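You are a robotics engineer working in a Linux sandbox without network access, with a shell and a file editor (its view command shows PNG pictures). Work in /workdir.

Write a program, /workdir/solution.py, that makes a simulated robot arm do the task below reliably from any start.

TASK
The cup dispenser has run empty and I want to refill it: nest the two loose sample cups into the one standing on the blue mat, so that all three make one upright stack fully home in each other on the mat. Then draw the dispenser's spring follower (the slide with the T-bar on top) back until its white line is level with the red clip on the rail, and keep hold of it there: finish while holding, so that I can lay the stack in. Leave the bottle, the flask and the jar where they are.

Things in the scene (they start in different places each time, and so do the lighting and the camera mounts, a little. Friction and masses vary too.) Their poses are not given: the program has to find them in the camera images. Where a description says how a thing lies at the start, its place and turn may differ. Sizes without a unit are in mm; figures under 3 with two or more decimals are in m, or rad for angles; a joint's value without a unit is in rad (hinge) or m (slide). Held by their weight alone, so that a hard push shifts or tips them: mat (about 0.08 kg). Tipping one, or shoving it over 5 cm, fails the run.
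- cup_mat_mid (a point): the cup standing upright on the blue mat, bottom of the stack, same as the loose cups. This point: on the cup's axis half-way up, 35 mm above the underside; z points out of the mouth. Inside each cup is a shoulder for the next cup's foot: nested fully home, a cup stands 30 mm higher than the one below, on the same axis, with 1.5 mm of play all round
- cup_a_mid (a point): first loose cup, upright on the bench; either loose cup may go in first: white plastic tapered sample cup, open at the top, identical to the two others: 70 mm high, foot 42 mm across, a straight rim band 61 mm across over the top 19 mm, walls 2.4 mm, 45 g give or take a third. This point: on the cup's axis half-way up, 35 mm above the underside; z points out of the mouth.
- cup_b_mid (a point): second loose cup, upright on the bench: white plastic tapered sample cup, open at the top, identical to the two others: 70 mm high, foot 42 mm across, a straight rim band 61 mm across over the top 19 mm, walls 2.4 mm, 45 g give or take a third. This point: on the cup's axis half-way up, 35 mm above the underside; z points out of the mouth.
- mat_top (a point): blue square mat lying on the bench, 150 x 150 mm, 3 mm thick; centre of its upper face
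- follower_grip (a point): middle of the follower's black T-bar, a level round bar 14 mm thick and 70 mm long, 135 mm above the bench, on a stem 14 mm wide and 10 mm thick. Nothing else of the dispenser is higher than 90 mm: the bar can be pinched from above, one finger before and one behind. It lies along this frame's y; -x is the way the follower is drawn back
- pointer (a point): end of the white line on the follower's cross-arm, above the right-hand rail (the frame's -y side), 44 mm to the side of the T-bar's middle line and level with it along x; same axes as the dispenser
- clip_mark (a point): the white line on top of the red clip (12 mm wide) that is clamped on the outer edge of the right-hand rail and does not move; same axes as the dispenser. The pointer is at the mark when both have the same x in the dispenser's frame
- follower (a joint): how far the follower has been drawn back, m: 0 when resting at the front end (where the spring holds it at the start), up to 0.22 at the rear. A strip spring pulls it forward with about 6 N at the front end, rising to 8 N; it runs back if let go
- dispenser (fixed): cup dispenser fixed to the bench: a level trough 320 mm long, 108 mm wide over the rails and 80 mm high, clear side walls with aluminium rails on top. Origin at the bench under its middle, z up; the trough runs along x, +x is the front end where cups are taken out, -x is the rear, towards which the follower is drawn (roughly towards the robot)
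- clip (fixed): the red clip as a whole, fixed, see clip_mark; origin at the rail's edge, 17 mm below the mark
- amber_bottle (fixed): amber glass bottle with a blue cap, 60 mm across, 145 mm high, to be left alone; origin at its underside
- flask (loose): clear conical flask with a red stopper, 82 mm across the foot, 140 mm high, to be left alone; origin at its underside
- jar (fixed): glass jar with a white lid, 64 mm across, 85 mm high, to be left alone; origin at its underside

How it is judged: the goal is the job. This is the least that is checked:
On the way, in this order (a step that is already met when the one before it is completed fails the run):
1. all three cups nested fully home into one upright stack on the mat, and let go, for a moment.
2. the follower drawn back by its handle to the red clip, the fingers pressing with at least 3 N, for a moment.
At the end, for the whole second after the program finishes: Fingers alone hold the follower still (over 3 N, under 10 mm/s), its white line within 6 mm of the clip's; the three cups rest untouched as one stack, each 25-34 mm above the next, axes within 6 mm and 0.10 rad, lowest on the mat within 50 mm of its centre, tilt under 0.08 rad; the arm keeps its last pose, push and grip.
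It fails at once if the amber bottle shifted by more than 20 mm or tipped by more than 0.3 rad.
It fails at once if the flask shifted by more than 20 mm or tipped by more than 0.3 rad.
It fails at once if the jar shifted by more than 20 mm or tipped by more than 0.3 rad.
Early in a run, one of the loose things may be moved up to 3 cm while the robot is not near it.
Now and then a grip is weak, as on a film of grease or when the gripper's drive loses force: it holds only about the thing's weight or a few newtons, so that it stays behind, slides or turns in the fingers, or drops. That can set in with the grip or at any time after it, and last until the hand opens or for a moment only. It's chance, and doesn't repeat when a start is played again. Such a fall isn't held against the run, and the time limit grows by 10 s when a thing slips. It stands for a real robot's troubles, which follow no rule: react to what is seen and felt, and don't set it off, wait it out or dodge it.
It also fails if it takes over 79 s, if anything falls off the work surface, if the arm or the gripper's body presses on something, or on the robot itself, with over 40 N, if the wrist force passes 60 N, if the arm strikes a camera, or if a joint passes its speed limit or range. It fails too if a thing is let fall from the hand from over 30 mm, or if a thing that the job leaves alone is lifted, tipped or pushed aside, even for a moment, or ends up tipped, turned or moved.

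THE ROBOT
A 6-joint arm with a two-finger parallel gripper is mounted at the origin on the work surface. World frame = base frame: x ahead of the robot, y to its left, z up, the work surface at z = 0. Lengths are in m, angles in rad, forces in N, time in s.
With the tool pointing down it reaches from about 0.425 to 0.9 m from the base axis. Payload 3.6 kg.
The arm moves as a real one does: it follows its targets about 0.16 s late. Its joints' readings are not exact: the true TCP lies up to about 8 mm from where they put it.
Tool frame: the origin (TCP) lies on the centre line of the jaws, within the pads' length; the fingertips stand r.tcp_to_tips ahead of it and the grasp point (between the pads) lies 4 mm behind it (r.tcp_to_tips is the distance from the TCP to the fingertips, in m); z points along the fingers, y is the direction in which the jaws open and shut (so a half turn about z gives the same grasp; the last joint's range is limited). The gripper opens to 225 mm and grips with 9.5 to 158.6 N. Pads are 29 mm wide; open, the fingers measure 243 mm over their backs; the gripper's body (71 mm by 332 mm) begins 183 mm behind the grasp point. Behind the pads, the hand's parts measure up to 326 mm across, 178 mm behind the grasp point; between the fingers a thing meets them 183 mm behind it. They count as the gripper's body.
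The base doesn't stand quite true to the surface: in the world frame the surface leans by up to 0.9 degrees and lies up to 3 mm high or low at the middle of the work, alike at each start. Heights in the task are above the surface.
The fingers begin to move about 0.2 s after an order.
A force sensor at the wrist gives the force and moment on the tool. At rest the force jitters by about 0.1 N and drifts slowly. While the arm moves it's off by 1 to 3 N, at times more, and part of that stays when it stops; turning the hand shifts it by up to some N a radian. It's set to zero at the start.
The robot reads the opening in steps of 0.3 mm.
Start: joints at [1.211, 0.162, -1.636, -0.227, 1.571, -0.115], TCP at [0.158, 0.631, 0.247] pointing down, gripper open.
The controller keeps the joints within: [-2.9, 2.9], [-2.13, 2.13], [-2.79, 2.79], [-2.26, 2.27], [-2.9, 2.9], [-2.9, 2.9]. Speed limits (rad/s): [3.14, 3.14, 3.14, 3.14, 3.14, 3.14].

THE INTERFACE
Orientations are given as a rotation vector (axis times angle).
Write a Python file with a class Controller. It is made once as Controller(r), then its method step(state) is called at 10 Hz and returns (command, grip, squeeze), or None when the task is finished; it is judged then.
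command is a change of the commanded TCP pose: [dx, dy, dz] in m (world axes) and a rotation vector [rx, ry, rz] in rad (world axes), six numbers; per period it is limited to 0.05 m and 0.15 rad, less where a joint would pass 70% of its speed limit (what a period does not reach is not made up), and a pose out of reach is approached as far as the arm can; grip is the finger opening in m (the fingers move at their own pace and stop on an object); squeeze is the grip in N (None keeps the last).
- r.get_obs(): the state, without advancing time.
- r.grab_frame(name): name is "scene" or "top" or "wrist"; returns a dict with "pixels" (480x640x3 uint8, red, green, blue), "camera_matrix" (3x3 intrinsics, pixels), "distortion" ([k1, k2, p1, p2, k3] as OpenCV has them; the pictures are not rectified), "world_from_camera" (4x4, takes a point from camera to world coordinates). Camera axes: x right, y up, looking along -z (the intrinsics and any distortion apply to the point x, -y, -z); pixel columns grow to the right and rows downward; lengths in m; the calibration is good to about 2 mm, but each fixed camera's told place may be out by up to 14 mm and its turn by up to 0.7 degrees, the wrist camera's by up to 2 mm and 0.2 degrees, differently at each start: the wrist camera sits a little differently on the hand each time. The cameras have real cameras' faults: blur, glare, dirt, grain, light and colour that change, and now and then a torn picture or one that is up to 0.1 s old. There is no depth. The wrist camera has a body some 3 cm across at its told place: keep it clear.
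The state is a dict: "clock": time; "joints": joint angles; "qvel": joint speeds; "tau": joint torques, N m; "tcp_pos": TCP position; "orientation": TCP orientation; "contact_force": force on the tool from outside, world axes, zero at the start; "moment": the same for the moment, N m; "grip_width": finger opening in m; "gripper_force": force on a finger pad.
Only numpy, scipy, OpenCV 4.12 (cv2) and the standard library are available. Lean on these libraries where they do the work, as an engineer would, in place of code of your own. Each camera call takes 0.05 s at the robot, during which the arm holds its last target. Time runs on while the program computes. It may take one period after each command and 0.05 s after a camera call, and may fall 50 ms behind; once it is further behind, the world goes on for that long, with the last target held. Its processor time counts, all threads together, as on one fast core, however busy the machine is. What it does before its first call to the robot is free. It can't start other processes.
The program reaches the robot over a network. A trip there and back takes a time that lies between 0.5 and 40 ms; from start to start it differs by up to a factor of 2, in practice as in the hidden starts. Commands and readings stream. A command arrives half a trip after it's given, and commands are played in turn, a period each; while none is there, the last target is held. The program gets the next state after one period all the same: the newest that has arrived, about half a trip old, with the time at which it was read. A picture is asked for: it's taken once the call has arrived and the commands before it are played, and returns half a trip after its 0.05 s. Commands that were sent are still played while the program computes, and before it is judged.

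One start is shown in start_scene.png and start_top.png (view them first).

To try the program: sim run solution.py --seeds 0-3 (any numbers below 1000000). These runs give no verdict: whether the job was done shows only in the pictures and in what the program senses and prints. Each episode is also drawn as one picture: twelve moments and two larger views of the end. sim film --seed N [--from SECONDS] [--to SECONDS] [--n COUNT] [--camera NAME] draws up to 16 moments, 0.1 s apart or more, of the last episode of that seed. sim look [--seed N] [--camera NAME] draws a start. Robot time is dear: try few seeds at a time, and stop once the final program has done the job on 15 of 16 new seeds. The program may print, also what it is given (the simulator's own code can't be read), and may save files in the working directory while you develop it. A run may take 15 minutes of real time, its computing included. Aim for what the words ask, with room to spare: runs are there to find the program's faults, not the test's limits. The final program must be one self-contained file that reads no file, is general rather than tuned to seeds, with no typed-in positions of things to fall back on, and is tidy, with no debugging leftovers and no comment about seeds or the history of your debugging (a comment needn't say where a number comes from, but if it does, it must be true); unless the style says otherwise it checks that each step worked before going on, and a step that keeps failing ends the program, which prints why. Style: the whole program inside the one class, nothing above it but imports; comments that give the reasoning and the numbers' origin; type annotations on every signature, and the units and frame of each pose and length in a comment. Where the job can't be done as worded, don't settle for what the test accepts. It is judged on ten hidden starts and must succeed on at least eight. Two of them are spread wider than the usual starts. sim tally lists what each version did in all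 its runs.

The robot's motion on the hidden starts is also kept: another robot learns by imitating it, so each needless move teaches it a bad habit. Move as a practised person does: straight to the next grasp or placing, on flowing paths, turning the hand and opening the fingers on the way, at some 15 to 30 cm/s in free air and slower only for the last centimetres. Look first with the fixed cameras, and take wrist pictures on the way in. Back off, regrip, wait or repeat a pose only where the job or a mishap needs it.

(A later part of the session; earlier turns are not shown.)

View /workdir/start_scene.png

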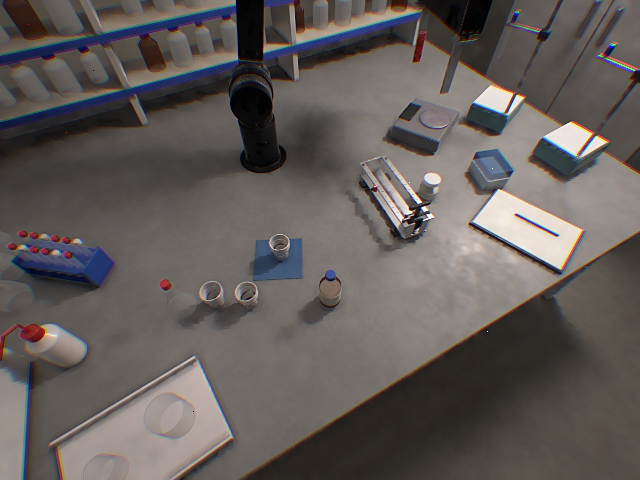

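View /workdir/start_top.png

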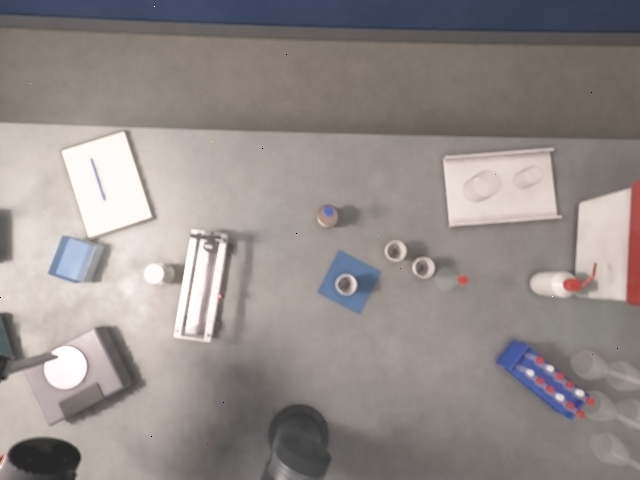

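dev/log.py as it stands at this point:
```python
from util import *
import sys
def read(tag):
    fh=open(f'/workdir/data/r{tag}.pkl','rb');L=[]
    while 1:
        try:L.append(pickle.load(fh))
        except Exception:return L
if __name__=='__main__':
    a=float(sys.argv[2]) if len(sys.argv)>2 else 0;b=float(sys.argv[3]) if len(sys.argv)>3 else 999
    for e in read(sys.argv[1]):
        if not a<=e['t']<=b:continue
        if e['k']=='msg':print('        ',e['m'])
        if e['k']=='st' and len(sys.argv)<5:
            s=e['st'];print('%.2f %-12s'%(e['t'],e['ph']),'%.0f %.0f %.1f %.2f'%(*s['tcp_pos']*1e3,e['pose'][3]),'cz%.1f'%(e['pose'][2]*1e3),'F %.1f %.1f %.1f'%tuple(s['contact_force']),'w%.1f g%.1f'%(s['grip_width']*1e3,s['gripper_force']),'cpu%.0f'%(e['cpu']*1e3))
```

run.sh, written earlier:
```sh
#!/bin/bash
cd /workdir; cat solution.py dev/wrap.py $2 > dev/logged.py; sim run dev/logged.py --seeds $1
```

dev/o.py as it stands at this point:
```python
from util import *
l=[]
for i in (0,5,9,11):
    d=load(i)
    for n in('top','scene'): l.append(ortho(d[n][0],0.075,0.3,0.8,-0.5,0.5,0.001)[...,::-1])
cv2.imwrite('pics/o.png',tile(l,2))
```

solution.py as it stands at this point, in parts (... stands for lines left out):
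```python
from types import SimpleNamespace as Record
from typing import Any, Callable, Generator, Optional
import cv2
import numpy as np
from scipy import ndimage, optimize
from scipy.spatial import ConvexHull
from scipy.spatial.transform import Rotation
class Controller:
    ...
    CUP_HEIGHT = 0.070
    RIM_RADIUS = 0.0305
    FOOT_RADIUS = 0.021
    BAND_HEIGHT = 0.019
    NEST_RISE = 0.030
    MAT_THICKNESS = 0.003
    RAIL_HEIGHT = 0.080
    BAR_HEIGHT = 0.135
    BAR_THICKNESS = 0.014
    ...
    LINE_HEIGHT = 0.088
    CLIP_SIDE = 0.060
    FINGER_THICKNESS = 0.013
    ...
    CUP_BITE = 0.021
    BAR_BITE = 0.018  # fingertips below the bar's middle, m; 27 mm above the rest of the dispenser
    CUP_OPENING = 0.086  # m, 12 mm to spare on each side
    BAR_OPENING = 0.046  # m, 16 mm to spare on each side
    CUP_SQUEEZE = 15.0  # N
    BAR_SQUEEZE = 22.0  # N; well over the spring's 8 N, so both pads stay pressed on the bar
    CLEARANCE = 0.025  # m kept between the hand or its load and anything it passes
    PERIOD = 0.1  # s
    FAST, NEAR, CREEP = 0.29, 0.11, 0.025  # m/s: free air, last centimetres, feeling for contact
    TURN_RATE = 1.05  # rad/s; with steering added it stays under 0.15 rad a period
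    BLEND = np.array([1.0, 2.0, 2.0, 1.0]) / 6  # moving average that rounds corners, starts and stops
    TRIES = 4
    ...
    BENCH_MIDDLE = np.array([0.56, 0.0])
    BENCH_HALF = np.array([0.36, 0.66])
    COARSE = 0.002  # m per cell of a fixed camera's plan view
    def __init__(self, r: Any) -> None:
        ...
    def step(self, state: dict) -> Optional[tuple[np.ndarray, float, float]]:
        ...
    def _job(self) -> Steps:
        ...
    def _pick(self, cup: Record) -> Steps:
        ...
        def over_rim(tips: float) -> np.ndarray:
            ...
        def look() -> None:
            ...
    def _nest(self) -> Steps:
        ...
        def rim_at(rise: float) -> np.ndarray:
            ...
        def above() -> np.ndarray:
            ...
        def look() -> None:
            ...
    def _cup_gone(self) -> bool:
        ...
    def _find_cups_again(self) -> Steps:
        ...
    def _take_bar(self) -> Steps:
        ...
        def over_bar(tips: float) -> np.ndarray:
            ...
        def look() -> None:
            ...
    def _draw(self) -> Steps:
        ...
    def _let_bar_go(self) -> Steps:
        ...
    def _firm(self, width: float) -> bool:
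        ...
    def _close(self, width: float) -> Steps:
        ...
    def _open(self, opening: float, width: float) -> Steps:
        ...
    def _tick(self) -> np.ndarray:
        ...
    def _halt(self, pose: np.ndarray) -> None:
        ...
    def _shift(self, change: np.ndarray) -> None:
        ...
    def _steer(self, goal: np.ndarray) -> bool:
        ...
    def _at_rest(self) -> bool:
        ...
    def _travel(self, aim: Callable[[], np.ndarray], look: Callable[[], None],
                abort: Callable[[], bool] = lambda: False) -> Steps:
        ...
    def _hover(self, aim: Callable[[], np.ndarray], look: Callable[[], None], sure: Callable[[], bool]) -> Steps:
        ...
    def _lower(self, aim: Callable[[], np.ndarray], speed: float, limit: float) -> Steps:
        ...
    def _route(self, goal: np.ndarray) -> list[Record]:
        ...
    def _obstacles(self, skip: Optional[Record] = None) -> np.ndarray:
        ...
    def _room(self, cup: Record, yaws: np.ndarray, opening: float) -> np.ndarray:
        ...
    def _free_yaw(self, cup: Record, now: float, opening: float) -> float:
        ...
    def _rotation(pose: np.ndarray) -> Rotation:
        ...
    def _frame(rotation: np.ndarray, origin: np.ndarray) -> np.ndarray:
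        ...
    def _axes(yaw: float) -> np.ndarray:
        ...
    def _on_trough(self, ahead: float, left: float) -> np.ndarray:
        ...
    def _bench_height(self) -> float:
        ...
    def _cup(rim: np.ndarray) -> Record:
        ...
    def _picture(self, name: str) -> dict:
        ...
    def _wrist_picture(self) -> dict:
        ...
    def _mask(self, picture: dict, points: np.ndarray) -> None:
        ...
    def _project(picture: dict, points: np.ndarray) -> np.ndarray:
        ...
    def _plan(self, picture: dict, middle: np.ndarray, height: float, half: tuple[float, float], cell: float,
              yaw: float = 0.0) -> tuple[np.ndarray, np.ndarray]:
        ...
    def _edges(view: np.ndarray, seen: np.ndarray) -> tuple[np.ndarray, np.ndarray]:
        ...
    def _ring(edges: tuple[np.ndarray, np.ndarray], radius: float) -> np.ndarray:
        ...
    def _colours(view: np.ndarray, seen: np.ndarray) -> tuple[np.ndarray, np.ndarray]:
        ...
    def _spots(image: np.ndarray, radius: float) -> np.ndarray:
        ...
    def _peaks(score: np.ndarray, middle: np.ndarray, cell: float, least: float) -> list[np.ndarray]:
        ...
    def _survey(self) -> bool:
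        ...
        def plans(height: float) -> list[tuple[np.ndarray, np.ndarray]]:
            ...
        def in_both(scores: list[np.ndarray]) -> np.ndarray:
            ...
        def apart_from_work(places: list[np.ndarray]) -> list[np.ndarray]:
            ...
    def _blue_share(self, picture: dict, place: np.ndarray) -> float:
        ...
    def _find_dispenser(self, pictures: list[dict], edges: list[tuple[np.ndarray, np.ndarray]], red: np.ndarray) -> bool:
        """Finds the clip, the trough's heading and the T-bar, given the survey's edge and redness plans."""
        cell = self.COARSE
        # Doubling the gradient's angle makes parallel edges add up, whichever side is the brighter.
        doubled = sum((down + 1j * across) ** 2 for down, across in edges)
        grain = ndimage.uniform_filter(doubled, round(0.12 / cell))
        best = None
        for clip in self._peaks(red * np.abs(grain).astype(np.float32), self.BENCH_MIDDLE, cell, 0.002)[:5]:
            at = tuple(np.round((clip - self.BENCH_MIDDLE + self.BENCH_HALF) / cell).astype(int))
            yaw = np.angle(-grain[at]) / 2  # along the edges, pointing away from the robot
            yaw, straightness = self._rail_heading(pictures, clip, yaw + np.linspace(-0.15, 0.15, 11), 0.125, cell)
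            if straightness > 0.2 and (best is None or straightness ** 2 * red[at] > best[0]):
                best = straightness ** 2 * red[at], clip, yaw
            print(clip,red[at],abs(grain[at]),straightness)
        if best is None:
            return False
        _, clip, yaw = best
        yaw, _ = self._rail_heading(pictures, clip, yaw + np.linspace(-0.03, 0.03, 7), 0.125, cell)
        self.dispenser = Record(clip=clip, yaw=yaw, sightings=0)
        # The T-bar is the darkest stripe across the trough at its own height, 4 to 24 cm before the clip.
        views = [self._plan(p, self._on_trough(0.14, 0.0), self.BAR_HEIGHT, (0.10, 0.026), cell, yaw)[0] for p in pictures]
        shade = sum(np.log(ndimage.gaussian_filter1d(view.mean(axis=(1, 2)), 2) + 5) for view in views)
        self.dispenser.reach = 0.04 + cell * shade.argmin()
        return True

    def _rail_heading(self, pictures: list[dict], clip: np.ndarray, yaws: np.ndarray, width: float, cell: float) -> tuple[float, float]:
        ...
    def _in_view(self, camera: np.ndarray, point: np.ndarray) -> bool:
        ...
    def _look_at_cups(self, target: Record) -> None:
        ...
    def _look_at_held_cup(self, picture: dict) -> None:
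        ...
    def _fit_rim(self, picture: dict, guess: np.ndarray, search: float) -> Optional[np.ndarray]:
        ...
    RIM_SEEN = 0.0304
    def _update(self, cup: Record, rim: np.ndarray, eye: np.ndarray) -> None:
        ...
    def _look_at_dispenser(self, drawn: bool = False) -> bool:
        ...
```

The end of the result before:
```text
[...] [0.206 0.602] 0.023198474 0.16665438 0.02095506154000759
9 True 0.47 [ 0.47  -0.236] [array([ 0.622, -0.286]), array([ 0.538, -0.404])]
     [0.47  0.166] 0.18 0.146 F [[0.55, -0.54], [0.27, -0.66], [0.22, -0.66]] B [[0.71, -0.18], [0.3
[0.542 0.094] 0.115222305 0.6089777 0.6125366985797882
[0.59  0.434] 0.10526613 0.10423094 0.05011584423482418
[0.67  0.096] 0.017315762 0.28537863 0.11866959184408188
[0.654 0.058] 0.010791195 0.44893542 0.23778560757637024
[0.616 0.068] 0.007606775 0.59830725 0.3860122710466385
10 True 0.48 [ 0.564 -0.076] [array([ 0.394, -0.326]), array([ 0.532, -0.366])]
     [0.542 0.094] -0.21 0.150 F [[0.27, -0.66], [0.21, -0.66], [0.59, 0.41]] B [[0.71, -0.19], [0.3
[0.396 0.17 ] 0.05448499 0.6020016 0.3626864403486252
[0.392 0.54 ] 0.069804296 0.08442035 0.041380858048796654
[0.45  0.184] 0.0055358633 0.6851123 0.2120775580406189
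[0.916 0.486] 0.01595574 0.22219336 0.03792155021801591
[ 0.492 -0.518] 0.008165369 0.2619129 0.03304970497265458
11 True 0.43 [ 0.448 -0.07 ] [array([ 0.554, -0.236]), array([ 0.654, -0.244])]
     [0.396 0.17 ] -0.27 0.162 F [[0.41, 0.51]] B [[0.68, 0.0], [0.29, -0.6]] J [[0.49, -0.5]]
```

```bash
cd /workdir; sed -i '/print(clip,red\[at\]/d; s/straightness > 0.2 and/straightness > 0.15 and/; s/cell, 0.002)\[:5\]/cell, 0.002)[:3]/' solution.py; dev/run.sh 0; python3 dev/log.py 48313 2.3
```

```text
seed 0: ran (25.27 s, 0.08 s of it while the program computed)
  peaks (forces smoothed over 0.04 s; joint_speed as a share of its limit): {'wrist_N': 25.9, 'joint_speed': 0.37}
  printed:
    tag 48313
    Done: the cups are stacked and the follower is held at the clip.
seed 0 drawn, picture: /workdir/pics/film_16_0.png
1 run
         rim [472. -12.  73.] -> None
2.37 pick/travel  394 174 172.0 0.64 cz160.9 F 0.1 0.1 -0.9 w86.1 g0.0 cpu36
2.52 pick/travel  409 139 169.5 0.60 cz156.9 F -1.0 1.2 0.7 w86.1 g0.0 cpu0
2.62 pick/travel  417 118 166.8 0.57 cz153.0 F 0.1 0.8 0.4 w86.1 g0.0 cpu0
         rim [472. -12.  73.] -> None
2.73 pick/travel  427 94 163.2 0.54 cz149.0 F 0.9 0.8 -0.8 w86.1 g0.0 cpu32
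2.89 pick/travel  440 57 157.8 0.51 cz144.9 F -0.1 0.9 1.2 w86.1 g0.0 cpu0
2.99 pick/travel  446 37 153.5 0.49 cz140.8 F 0.2 0.3 1.2 w86.1 g0.0 cpu0
         rim [472. -12.  73.] -> [474.   -8.2  80.4]
3.09 pick/travel  452 13 146.9 0.49 cz136.6 F -0.2 1.6 -0.7 w86.1 g0.0 cpu33
3.26 pick/travel  463 -23 140.7 0.49 cz132.3 F 0.1 1.8 0.6 w86.1 g0.0 cpu0
3.36 pick/travel  470 -43 137.7 0.49 cz128.0 F -0.0 0.5 0.1 w86.1 g0.0 cpu0
         rim [473.8  -8.5  78.7] -> [474.  -11.7  76.7]
         rim [ 534. -234.   70.] -> [ 535.  -228.    70.5]
3.46 pick/travel  479 -68 134.1 0.49 cz123.7 F 0.5 0.4 0.5 w86.1 g0.0 cpu45
3.62 pick/travel  490 -103 128.6 0.49 cz119.6 F -0.9 1.1 -0.5 w86.1 g0.0 cpu0
3.72 pick/travel  498 -124 125.7 0.49 cz115.8 F -0.1 0.4 0.4 w86.1 g0.0 cpu0
         rim [473.7 -10.9  75.8] -> [474.6 -12.9  76.8]
         rim [ 535.  -228.1   70.4] -> None
3.82 pick/travel  506 -147 121.9 0.49 cz112.8 F 1.6 -0.6 0.1 w86.1 g0.0 cpu42
3.98 pick/travel  517 -177 116.8 0.49 cz110.5 F -0.3 0.5 0.5 w86.1 g0.0 cpu0
         rim [473.8 -11.8  74.8] -> [474.4 -12.8  75.5]
         rim [ 535.  -228.1   70.4] -> None
4.08 pick/hover   523 -192 114.8 0.49 cz109.2 F 1.0 -1.0 0.4 w86.1 g0.0 cpu48
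         rim [473.9 -12.1  74.6] -> [473.6 -11.9  73.6]
         rim [ 535.  -228.1   70.4] -> [ 536.1 -230.1   69.9]
4.24 pick/lower   529 -211 111.6 0.49 cz106.4 F 0.9 -1.1 0.5 w86.1 g0.0 cpu44
4.41 pick/lower   533 -222 109.8 0.49 cz100.2 F 0.5 -0.1 0.6 w86.1 g0.0 cpu0
4.51 pick/lower   534 -225 108.0 0.49 cz90.5 F 0.8 -0.8 1.1 w86.1 g0.0 cpu0
4.61 pick/lower   537 -228 104.8 0.49 cz79.2 F -0.2 0.0 0.1 w86.1 g0.0 cpu0
4.71 pick/lower   540 -231 99.6 0.49 cz68.8 F 1.4 -1.4 3.0 w86.1 g0.0 cpu0
4.81 pick/close   539 -232 88.8 0.49 cz61.0 F 0.3 -0.8 -0.1 w86.1 g0.0 cpu0
4.91 pick/close   539 -232 78.1 0.49 cz56.8 F 1.1 -0.5 -0.3 w86.1 g0.0 cpu0
5.01 pick/close   539 -232 69.0 0.49 cz55.7 F 1.2 -0.8 -0.4 w86.1 g0.0 cpu0
5.11 pick/close   538 -231 62.0 0.49 cz55.7 F 0.1 -0.4 -1.1 w86.1 g0.0 cpu0
5.21 pick/close   537 -230 58.4 0.49 cz55.7 F 0.5 -0.5 -0.6 w86.1 g0.0 cpu0
5.31 pick/close   536 -230 57.2 0.49 cz55.7 F 0.9 -0.2 -0.4 w78.6 g0.0 cpu1
5.41 pick/close   536 -230 56.8 0.49 cz55.7 F 0.7 0.1 -0.0 w65.8 g0.0 cpu0
         rim [ 0. -0. 13.] -> None
5.51 nest/travel  536 -230 56.7 0.49 cz58.7 F 0.4 -0.1 2.2 w60.1 g15.0 cpu16
5.67 nest/travel  536 -230 56.7 0.49 cz67.3 F 1.0 -0.2 3.3 w60.1 g15.0 cpu0
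5.78 nest/travel  536 -230 56.7 0.49 cz81.0 F 3.4 -2.5 4.3 w60.1 g15.0 cpu1
         rim [ 0. -0. 13.] -> None
5.88 nest/travel  531 -227 58.5 0.49 cz96.6 F -0.3 -0.5 -4.4 w60.1 g15.0 cpu21
6.03 nest/travel  529 -220 74.4 0.49 cz111.3 F 1.5 -3.4 -1.4 w60.1 g15.0 cpu0
6.13 nest/travel  527 -209 87.1 0.49 cz125.9 F -0.0 -2.7 -2.3 w60.1 g15.0 cpu0
         rim [ 0. -0. 13.] -> None
         rim [473.8 -12.1  74.1] -> [475.3 -13.3  78.5]
6.23 nest/travel  526 -193 104.7 0.49 cz139.7 F 1.0 -2.7 1.3 w60.1 g15.0 cpu31
6.40 nest/travel  519 -163 126.0 0.49 cz150.4 F 0.9 -2.4 -1.3 w60.1 g15.0 cpu0
6.50 nest/travel  514 -144 135.9 0.49 cz156.3 F -0.1 -2.1 -1.1 w60.1 g15.0 cpu0
         rim [ 0. -0. 13.] -> None
         rim [474.4 -12.6  76.1] -> [475.2 -12.2  80.2]
6.60 nest/travel  508 -121 147.1 0.49 cz158.2 F 0.4 -1.3 0.6 w60.1 g15.0 cpu37
6.77 nest/travel  498 -88 157.6 0.49 cz158.6 F 1.0 -2.2 0.5 w60.1 g15.0 cpu0
6.87 nest/travel  493 -70 159.0 0.49 cz159.0 F 0.5 -0.3 0.4 w60.1 g15.0 cpu1
         rim [ 0. -0. 13.] -> None
         rim [474.6 -12.4  77.2] -> [473.4 -10.5  73.3]
6.97 nest/lower   487 -52 160.0 0.49 cz156.9 F 0.2 0.7 -0.0 w60.1 g15.0 cpu31
7.12 nest/lower   481 -32 160.1 0.49 cz150.5 F 0.2 0.0 0.7 w60.1 g15.0 cpu0
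7.22 nest/lower   477 -23 157.9 0.49 cz140.4 F 1.2 0.3 2.0 w60.1 g15.0 cpu0
7.33 nest/lower   474 -16 152.5 0.49 cz128.9 F 0.4 0.8 -1.3 w60.1 g15.0 cpu0
7.42 nest/lower   474 -13 147.6 0.49 cz117.9 F 0.3 0.6 1.7 w60.1 g15.0 cpu0
7.53 nest/lower   474 -11 137.7 0.49 cz108.4 F 0.6 0.3 -0.2 w60.1 g15.0 cpu0
7.62 nest/lower   474 -11 126.8 0.49 cz101.8 F 0.3 -0.1 -1.2 w60.1 g15.0 cpu0
7.72 nest/lower   474 -11 116.7 0.49 cz98.1 F 0.2 -0.1 -1.3 w60.1 g15.0 cpu0
7.83 nest/lower   473 -11 108.7 0.49 cz95.7 F 0.5 -0.0 -1.2 w60.1 g15.0 cpu0
7.92 nest/lower   474 -11 103.0 0.49 cz93.2 F 0.6 0.1 -0.5 w60.1 g15.0 cpu0
8.03 nest/lower   474 -11 99.0 0.49 cz90.7 F 0.6 -0.4 -0.7 w60.1 g15.0 cpu0
8.12 nest/lower   474 -11 95.8 0.49 cz88.3 F 0.4 -0.2 -0.2 w60.1 g15.0 cpu0
8.22 nest/lower   474 -11 92.9 0.49 cz86.6 F 0.5 -0.3 -0.0 w60.1 g15.0 cpu0
8.32 nest/lower   474 -11 90.3 0.49 cz85.7 F 0.5 -1.0 -0.1 w60.1 g15.0 cpu0
8.43 nest/lower   474 -11 88.2 0.49 cz85.4 F 0.4 -0.4 -0.1 w60.1 g15.0 cpu0
8.53 nest/open    475 -11 87.9 0.49 cz87.9 F -3.2 1.4 15.4 w60.1 g15.0 cpu0
8.62 nest/open    476 -11 87.9 0.49 cz87.9 F -3.3 0.5 15.5 w60.1 g15.0 cpu0
8.72 nest/open    476 -11 87.9 0.49 cz87.9 F -3.3 0.6 15.5 w60.1 g15.0 cpu0
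8.82 nest/open    475 -11 87.6 0.49 cz87.9 F 1.1 -0.7 1.5 w67.5 g0.0 cpu0
         rim [473.7 -11.1 104.4] -> [474.  -12.2  99.4]
8.93 pick/travel  474 -11 86.7 0.49 cz90.9 F 0.2 -0.7 0.3 w80.4 g0.0 cpu30
9.09 pick/travel  472 -11 85.9 0.49 cz99.9 F 0.1 -0.5 -0.3 w85.8 g0.0 cpu1
         rim [474.  -12.2 104.4] -> None
9.19 pick/travel  470 -10 86.6 0.48 cz114.2 F -0.3 -0.7 -2.4 w86.1 g0.0 cpu32
9.36 pick/travel  472 -11 97.5 0.47 cz127.7 F 1.0 -0.0 -1.2 w86.1 g0.0 cpu0
9.46 pick/travel  472 -11 107.1 0.44 cz135.2 F 0.7 1.2 -0.4 w86.1 g0.0 cpu0
         rim [474.  -12.2 104.4] -> [473.8 -11.7  98.9]
9.56 pick/travel  472 -14 119.5 0.40 cz137.4 F 1.3 2.6 1.1 w86.1 g0.0 cpu26
9.72 pick/travel  471 -31 132.8 0.35 cz137.0 F 0.4 3.1 1.1 w86.1 g0.0 cpu1
9.82 pick/travel  470 -48 135.7 0.30 cz135.4 F 1.0 2.2 0.4 w86.1 g0.0 cpu0
         rim [474.1 -11.5 100.2] -> [474.9 -10.9 104.9]
9.92 pick/travel  468 -74 137.3 0.25 cz132.3 F 0.9 0.9 -0.8 w86.1 g0.0 cpu30
10.08 pick/travel  463 -111 137.5 0.20 cz128.0 F 1.2 2.0 1.4 w86.1 g0.0 cpu0
10.18 pick/travel  460 -132 135.1 0.15 cz123.3 F 0.5 2.0 0.5 w86.1 g0.0 cpu1
         rim [474.5 -11.  103.1] -> [475.8 -13.3 109. ]
         rim [ 446. -298.   70.] -> [ 461.3 -276.8   75. ]
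10.28 pick/travel  458 -158 131.9 0.13 cz119.6 F 0.3 -0.4 0.5 w86.1 g0.0 cpu38
10.45 pick/travel  454 -195 126.0 0.11 cz117.2 F 0.2 1.4 -0.1 w86.1 g0.0 cpu2
10.55 pick/travel  453 -214 123.3 0.11 cz115.5 F 0.6 -0.7 0.6 w86.1 g0.0 cpu0
         rim [ 461.1 -277.3   73.8] -> [ 461.2 -279.9   70.6]
10.65 pick/travel  454 -234 120.6 0.11 cz113.6 F 0.3 -2.3 0.6 w86.1 g0.0 cpu28
         rim [ 461.1 -279.3   71.2] -> [ 461.6 -279.9   72. ]
10.81 pick/lower   457 -256 117.6 0.11 cz109.6 F 0.3 -1.8 0.6 w86.1 g0.0 cpu25
10.97 pick/lower   460 -266 114.7 0.11 cz102.6 F 1.0 -0.8 0.8 w86.1 g0.0 cpu0
11.07 pick/lower   461 -271 111.9 0.11 cz92.8 F 0.8 -0.6 0.8 w86.1 g0.0 cpu0
11.18 pick/lower   463 -276 108.0 0.11 cz81.8 F -0.6 -0.5 -0.3 w86.1 g0.0 cpu0
11.28 pick/lower   465 -281 102.1 0.11 cz71.5 F 0.5 -1.5 1.9 w86.1 g0.0 cpu0
11.38 pick/close   465 -282 91.7 0.11 cz63.7 F 0.7 -1.3 0.2 w86.1 g0.0 cpu0
11.47 pick/close   465 -282 81.2 0.11 cz59.5 F 0.9 -0.8 -1.2 w86.1 g0.0 cpu0
11.57 pick/close   465 -282 72.2 0.11 cz58.3 F 1.1 -1.0 -0.2 w86.1 g0.0 cpu0
11.68 pick/close   464 -282 65.4 0.11 cz58.3 F 0.6 -1.2 -0.5 w86.1 g0.0 cpu0
11.78 pick/close   463 -281 61.5 0.11 cz58.3 F 0.7 -0.7 -0.3 w86.1 g0.0 cpu0
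11.88 pick/close   462 -280 60.0 0.11 cz58.3 F 0.8 -0.6 -0.2 w78.6 g0.0 cpu1
11.97 pick/close   462 -280 59.5 0.11 cz58.3 F 1.2 -0.7 -0.0 w65.8 g0.0 cpu0
12.07 nest/travel  462 -280 59.5 0.11 cz61.3 F 0.6 -0.1 2.9 w60.6 g15.0 cpu3
12.18 nest/travel  462 -280 59.4 0.11 cz70.0 F 0.9 -0.5 3.6 w60.6 g15.0 cpu1
         rim [ 0. -0. 13.] -> None
12.28 nest/travel  462 -280 59.4 0.11 cz83.8 F 2.4 -2.6 4.1 w60.6 g15.0 cpu27
12.44 nest/travel  457 -276 64.2 0.11 cz99.6 F -0.1 -2.1 -2.4 w60.6 g15.0 cpu0
12.54 nest/travel  458 -271 74.8 0.11 cz114.6 F 0.7 -2.9 -1.1 w60.6 g15.0 cpu0
         rim [ 0. -0. 13.] -> None
12.64 nest/travel  460 -258 88.9 0.11 cz129.4 F 0.1 -2.7 -0.2 w60.6 g15.0 cpu28
12.81 nest/travel  462 -232 109.6 0.11 cz144.2 F 0.4 -2.8 -0.7 w60.6 g15.0 cpu0
12.91 nest/travel  462 -214 120.0 0.11 cz159.0 F 0.5 -2.4 -1.7 w60.6 g15.0 cpu0
         rim [ 0. -0. 13.] -> None
         rim [475.  -11.5 104.9] -> [475.8 -12.5 108.4]
13.01 nest/travel  464 -191 133.8 0.11 cz172.5 F 0.9 -2.0 -0.4 w60.6 g15.0 cpu33
13.18 nest/travel  466 -158 153.9 0.11 cz182.3 F 0.6 -2.6 -0.1 w60.6 g15.0 cpu0
13.28 nest/travel  467 -139 163.4 0.11 cz187.2 F 0.0 -1.7 -1.3 w60.6 g15.0 cpu1
         rim [ 0. -0. 13.] -> [-2. -0.  7.]
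         rim [475.3 -11.7 106.4] -> [475.4 -11.2 108.2]
13.38 nest/travel  469 -116 173.9 0.11 cz189.5 F 0.8 -0.5 0.6 w60.6 g15.0 cpu36
13.53 nest/travel  470 -83 183.3 0.11 cz191.7 F 0.3 -0.7 -0.1 w60.6 g15.0 cpu0
13.63 nest/travel  471 -65 185.7 0.11 cz193.8 F 0.2 -0.5 -0.5 w60.6 g15.0 cpu0
         rim [-2. -0.  7.] -> None
         rim [475.3 -11.3 106.9] -> [474.4  -9.7 102.8]
13.73 nest/lower   473 -48 187.8 0.11 cz192.6 F 0.4 0.8 0.0 w60.6 g15.0 cpu37
13.90 nest/lower   475 -28 191.3 0.11 cz186.3 F 0.3 -0.8 0.5 w60.6 g15.0 cpu0
14.00 nest/lower   476 -20 191.9 0.11 cz176.3 F 0.6 0.4 -0.8 w60.6 g15.0 cpu0
14.10 nest/lower   478 -15 192.7 0.11 cz164.9 F -0.4 0.3 4.2 w60.6 g15.0 cpu0
14.20 nest/lower   480 -12 186.8 0.11 cz153.9 F 1.0 0.2 1.1 w60.6 g15.0 cpu0
14.30 nest/lower   479 -11 175.7 0.11 cz144.4 F 0.7 -0.0 -0.0 w60.6 g15.0 cpu0
14.40 nest/lower   479 -10 164.7 0.11 cz137.8 F 1.1 -1.2 -0.7 w60.6 g15.0 cpu0
14.50 nest/lower   479 -10 154.6 0.11 cz134.0 F 0.9 -0.2 -0.6 w60.6 g15.0 cpu0
14.60 nest/lower   479 -10 146.4 0.11 cz131.6 F 0.9 -0.3 -0.5 w60.6 g15.0 cpu0
14.70 nest/lower   478 -10 139.9 0.11 cz129.1 F 0.7 -0.7 -0.9 w60.6 g15.0 cpu0
14.80 nest/lower   478 -10 135.4 0.11 cz126.6 F 0.7 -0.7 -0.3 w60.6 g15.0 cpu0
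14.90 nest/lower   477 -10 132.0 0.11 cz124.3 F 0.4 -0.9 -0.3 w60.6 g15.0 cpu0
15.00 nest/lower   477 -10 129.0 0.11 cz122.5 F 0.4 -0.8 -0.3 w60.6 g15.0 cpu1
15.10 nest/lower   477 -10 126.3 0.11 cz121.6 F 0.6 -0.4 0.0 w60.6 g15.0 cpu0
15.20 nest/lower   477 -10 124.2 0.11 cz121.4 F 0.5 -1.0 -0.3 w60.6 g15.0 cpu0
15.30 nest/lower   477 -10 122.8 0.11 cz121.4 F 0.6 -0.9 -0.4 w60.6 g15.0 cpu0
15.40 nest/open    477 -10 122.1 0.11 cz121.4 F 0.5 -0.8 -0.2 w60.6 g15.0 cpu0
15.50 nest/open    477 -10 122.0 0.11 cz121.4 F 0.6 -1.0 -0.2 w60.6 g15.0 cpu0
15.60 nest/open    477 -10 121.9 0.11 cz121.4 F 0.4 -1.2 0.2 w60.6 g15.0 cpu0
15.70 nest/open    477 -10 121.9 0.11 cz121.4 F 0.6 -1.0 0.3 w68.1 g0.0 cpu0
         rim [474.8 -10.2 134.4] -> [473.1 -11.7 129.7]
15.80 take_bar/travel 477 -10 122.0 0.11 cz124.4 F 0.6 -0.9 0.2 w80.7 g0.0 cpu26
15.97 take_bar/travel 477 -10 121.9 0.11 cz133.4 F 0.8 -0.7 0.3 w85.8 g0.0 cpu0
16.07 take_bar/travel 476 -10 121.6 0.10 cz147.1 F 3.5 -1.3 0.4 w86.1 g0.0 cpu0
16.17 take_bar/travel 473 -9 124.2 0.07 cz159.6 F -0.2 -0.7 -2.7 w86.1 g0.0 cpu0
16.27 take_bar/travel 474 -9 135.4 0.00 cz166.4 F 0.7 -1.5 -0.1 w86.1 g0.0 cpu0
16.37 take_bar/travel 476 -8 147.7 -0.09 cz168.6 F 0.2 -2.0 1.3 w86.1 g0.0 cpu0
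16.47 take_bar/travel 480 -5 157.1 -0.20 cz169.2 F 0.9 -1.3 0.6 w86.1 g0.0 cpu0
16.57 take_bar/travel 486 -1 164.4 -0.30 cz169.8 F 0.1 -0.9 2.3 w86.1 g0.0 cpu0
16.67 take_bar/travel 493 4 167.6 -0.41 cz170.4 F 0.4 -0.7 1.3 w86.1 g0.0 cpu0
16.77 take_bar/travel 499 10 168.6 -0.51 cz171.0 F 0.2 -1.1 0.5 w86.1 g0.0 cpu0
16.87 take_bar/travel 506 15 169.2 -0.62 cz171.6 F 1.0 -1.3 0.4 w86.1 g0.0 cpu1
16.97 take_bar/travel 513 21 169.8 -0.72 cz172.2 F 0.2 -1.6 0.4 w86.1 g0.0 cpu0
17.07 take_bar/travel 520 27 170.4 -0.83 cz172.8 F 0.6 -2.1 0.3 w86.1 g0.0 cpu1
         disp False namespace(clip=array([0.504, 0.116]), yaw=-0.29557727694511415, sightings=0, reach=np.float64(0.14200000000000002))
17.17 take_bar/travel 528 32 171.2 -0.93 cz173.4 F 0.5 -1.1 0.8 w86.1 g0.0 cpu14
17.32 take_bar/travel 537 40 172.1 -1.04 cz174.0 F -0.4 -1.6 0.0 w86.1 g0.0 cpu0
17.43 take_bar/travel 543 44 172.5 -1.14 cz174.6 F -0.4 -1.6 -0.5 w86.1 g0.0 cpu0
         disp False namespace(clip=array([0.504, 0.116]), yaw=-0.29557727694511415, sightings=0, reach=np.float64(0.14200000000000002))
17.52 take_bar/travel 549 50 173.1 -1.25 cz175.1 F 0.1 -0.3 -0.2 w78.6 g0.0 cpu15
17.69 take_bar/travel 559 57 173.9 -1.35 cz175.5 F -0.9 -1.4 0.6 w56.9 g0.0 cpu0
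17.79 take_bar/travel 564 61 174.3 -1.46 cz175.8 F -0.3 -2.3 0.4 w47.5 g0.0 cpu0
         disp False namespace(clip=array([0.504, 0.116]), yaw=-0.29557727694511415, sightings=0, reach=np.float64(0.14200000000000002))
17.89 take_bar/travel 571 67 174.7 -1.56 cz176.2 F 0.3 -0.7 0.3 w46.3 g0.0 cpu15
18.06 take_bar/travel 580 74 175.3 -1.67 cz176.5 F -0.8 -2.1 0.1 w46.0 g0.0 cpu0
18.16 take_bar/travel 585 78 175.5 -1.76 cz176.9 F -0.8 -2.3 -0.2 w46.0 g0.0 cpu0
         disp True namespace(clip=array([0.49702973, 0.11514626]), yaw=-0.28357727694511414, sightings=1, reach=np.float64(0.14550000000000002))
18.26 take_bar/travel 592 84 175.9 -1.83 cz177.5 F -0.7 -2.2 0.1 w46.0 g0.0 cpu25
18.42 take_bar/travel 602 92 176.4 -1.85 cz178.0 F -1.6 -2.3 0.6 w46.0 g0.0 cpu0
18.52 take_bar/travel 609 98 176.8 -1.86 cz178.6 F -1.6 -2.5 0.0 w46.0 g0.0 cpu0
         disp False namespace(clip=array([0.4979783 , 0.11656733]), yaw=-0.28757727694511415, sightings=1, reach=np.float64(0.14550000000000002))
18.62 take_bar/travel 619 106 177.4 -1.86 cz179.0 F -0.9 -1.2 0.4 w46.0 g0.0 cpu30
         disp True namespace(clip=array([0.4982761 , 0.11687378]), yaw=-0.28357727694511414, sightings=2, reach=np.float64(0.14500000000000002))
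18.78 take_bar/lower 632 118 178.2 -1.86 cz177.4 F -0.8 -1.7 0.6 w46.0 g0.0 cpu35
18.95 take_bar/lower 642 125 179.2 -1.86 cz172.1 F -0.5 -1.5 0.5 w46.0 g0.0 cpu0
19.05 take_bar/lower 647 129 178.4 -1.86 cz162.9 F 0.6 -1.6 2.1 w46.0 g0.0 cpu0
19.15 take_bar/lower 648 132 173.3 -1.85 cz151.9 F -2.6 -1.9 -1.8 w46.0 g0.0 cpu0
19.25 take_bar/lower 653 134 169.8 -1.85 cz141.2 F 0.7 -1.2 3.5 w46.0 g0.0 cpu0
19.35 take_bar/close 655 135 161.2 -1.85 cz132.7 F 0.0 -1.8 0.5 w46.0 g0.0 cpu0
19.45 take_bar/close 654 135 149.1 -1.85 cz127.9 F -0.8 -1.2 -0.2 w46.0 g0.0 cpu0
19.55 take_bar/close 653 135 138.8 -1.85 cz126.4 F -0.4 -1.8 -1.2 w46.0 g0.0 cpu0
19.65 take_bar/close 653 135 131.8 -1.85 cz126.4 F -0.5 -1.4 -0.7 w46.0 g0.0 cpu0
19.75 take_bar/close 653 135 128.4 -1.85 cz126.4 F -0.6 -1.8 -0.4 w46.0 g0.0 cpu0
19.85 take_bar/close 653 135 127.4 -1.85 cz126.4 F -0.7 -2.0 0.5 w38.6 g0.0 cpu0
19.95 take_bar/close 653 135 127.2 -1.85 cz126.4 F -0.7 -2.1 0.9 w26.0 g0.0 cpu0
20.05 draw         653 135 127.2 -1.85 cz126.4 F 5.2 -4.0 -4.0 w13.7 g19.8 cpu0
20.15 draw         653 135 127.2 -1.85 cz126.3 F 6.5 -4.1 -0.8 w13.7 g22.0 cpu0
20.25 draw         653 135 127.0 -1.85 cz126.4 F 5.3 -8.8 25.1 w13.7 g22.0 cpu1
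20.35 draw         649 136 127.0 -1.85 cz126.9 F 6.5 -9.0 24.3 w13.7 g22.0 cpu0
20.45 draw         639 139 126.9 -1.85 cz127.7 F 6.2 -8.2 22.2 w13.7 g22.0 cpu0
20.55 draw         625 143 126.7 -1.85 cz128.7 F 6.4 -7.0 17.3 w13.7 g22.0 cpu0
20.65 draw         610 147 126.6 -1.85 cz129.7 F 7.7 -3.8 10.2 w13.7 g22.0 cpu0
20.75 draw         594 152 126.4 -1.85 cz130.4 F 8.3 0.7 1.2 w13.7 g22.0 cpu0
20.85 draw         577 157 126.3 -1.85 cz130.7 F 9.9 2.6 -5.3 w13.7 g22.0 cpu0
20.95 draw         561 161 126.1 -1.85 cz130.5 F 9.5 3.8 -11.7 w13.7 g22.0 cpu0
21.05 draw         546 166 125.9 -1.85 cz129.9 F 9.3 4.8 -15.4 w13.7 g22.0 cpu0
21.15 draw         535 169 125.8 -1.85 cz129.1 F 9.5 3.7 -15.0 w13.7 g22.0 cpu0
21.25 draw         526 172 125.6 -1.85 cz128.1 F 8.0 -2.3 -10.0 w13.7 g22.0 cpu0
21.35 draw         520 173 125.5 -1.85 cz127.3 F 6.1 -7.1 -3.6 w13.7 g22.0 cpu0
21.45 draw         517 174 125.4 -1.85 cz126.8 F 5.3 -9.4 2.4 w13.7 g22.0 cpu0
21.55 draw         515 175 125.3 -1.85 cz126.7 F 4.3 -11.1 7.6 w13.7 g22.0 cpu0
21.65 draw         515 175 125.3 -1.85 cz126.9 F 4.8 -12.3 10.9 w13.7 g22.0 cpu0
21.75 draw         515 175 125.3 -1.85 cz127.4 F 4.4 -12.3 11.9 w13.7 g22.0 cpu1
21.85 draw         515 175 125.3 -1.85 cz128.1 F 5.4 -11.4 9.1 w13.7 g22.0 cpu0
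21.95 draw         515 175 125.4 -1.85 cz128.6 F 5.8 -9.6 2.1 w13.7 g22.0 cpu0
22.05 draw         515 175 125.4 -1.85 cz128.8 F 6.5 -7.4 -6.4 w13.7 g22.0 cpu0
22.15 draw         515 175 125.5 -1.85 cz128.6 F 7.1 -5.1 -14.1 w13.7 g22.0 cpu0
22.25 draw         514 175 125.5 -1.85 cz128.0 F 8.1 -1.9 -15.3 w13.7 g22.0 cpu0
22.35 draw         514 175 125.5 -1.85 cz127.1 F 8.5 -0.9 -15.8 w13.7 g22.0 cpu0
22.45 draw         514 175 125.4 -1.85 cz126.2 F 8.3 -2.1 -6.8 w13.7 g22.0 cpu1
22.55 draw         514 175 125.4 -1.85 cz125.5 F 8.3 -1.1 1.1 w13.7 g22.0 cpu0
22.65 draw         514 175 125.3 -1.85 cz125.2 F 6.9 -2.8 4.6 w13.7 g22.0 cpu0
22.75 draw         514 175 125.3 -1.85 cz125.2 F 6.1 -5.7 6.6 w13.7 g22.0 cpu0
         disp True namespace(clip=array([0.49745006, 0.11704566]), yaw=-0.28357727694511414, sightings=2, reach=np.float64(0.14500000000000002), gap=np.float64(0.0005))
22.85 draw         515 175 125.3 -1.85 cz125.4 F 5.6 -7.6 8.1 w13.7 g22.0 cpu13
23.01 draw         515 175 125.3 -1.85 cz125.7 F 5.1 -8.6 8.9 w13.7 g22.0 cpu0
23.11 draw         515 175 125.3 -1.85 cz126.1 F 5.2 -8.7 8.8 w13.7 g22.0 cpu0
23.21 draw         515 175 125.3 -1.85 cz126.6 F 5.2 -8.7 8.7 w13.7 g22.0 cpu0
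23.31 draw         515 175 125.3 -1.85 cz127.1 F 5.2 -8.6 8.8 w13.7 g22.0 cpu0
23.41 draw         515 175 125.3 -1.85 cz127.6 F 5.0 -8.7 8.9 w13.7 g22.0 cpu0
23.51 draw         515 175 125.3 -1.85 cz128.1 F 5.2 -8.8 8.9 w13.7 g22.0 cpu0
23.61 draw         515 175 125.3 -1.85 cz128.6 F 5.4 -8.6 8.6 w13.7 g22.0 cpu0
23.71 draw         514 175 125.4 -1.85 cz129.0 F 7.4 -3.9 1.6 w13.7 g22.0 cpu0
23.81 draw         514 175 125.4 -1.85 cz129.2 F 8.5 -0.8 -0.2 w13.7 g22.0 cpu0
         disp True namespace(clip=array([0.497391 , 0.1171497]), yaw=-0.28357727694511414, sightings=2, reach=np.float64(0.14500000000000002), gap=np.float64(-0.0005))
23.91              513 175 125.4 -1.85 cz129.2 F 8.9 -0.1 -1.1 w13.7 g22.0 cpu14
```

View /workdir/pics/film_16_0.png

```bash
cd /workdir; cat > dev/fr.py <<'E'
from log import *
L=read(sys.argv[1]);a,b=float(sys.argv[2]),float(sys.argv[3]);l=[]
for e in L:
    if e['k']=='frame' and a<=e['t']<=b:
        im=e['f']['pixels'][...,::-1].copy();cv2.putText(im,'%.2f'%e['t'],(220,30),0,.7,(0,255,0),2)
        l.append(cv2.resize(im[100:360,200:520],None,fx=1.5,fy=1.5,interpolation=cv2.INTER_CUBIC) if len(sys.argv)>4 else im)
cv2.imwrite('pics/o.png',tile(l[:16],4 if len(sys.argv)>4 else 3))
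E
python3 dev/fr.py 48313 5.4 13.8 z
```

View /workdir/pics/o.png

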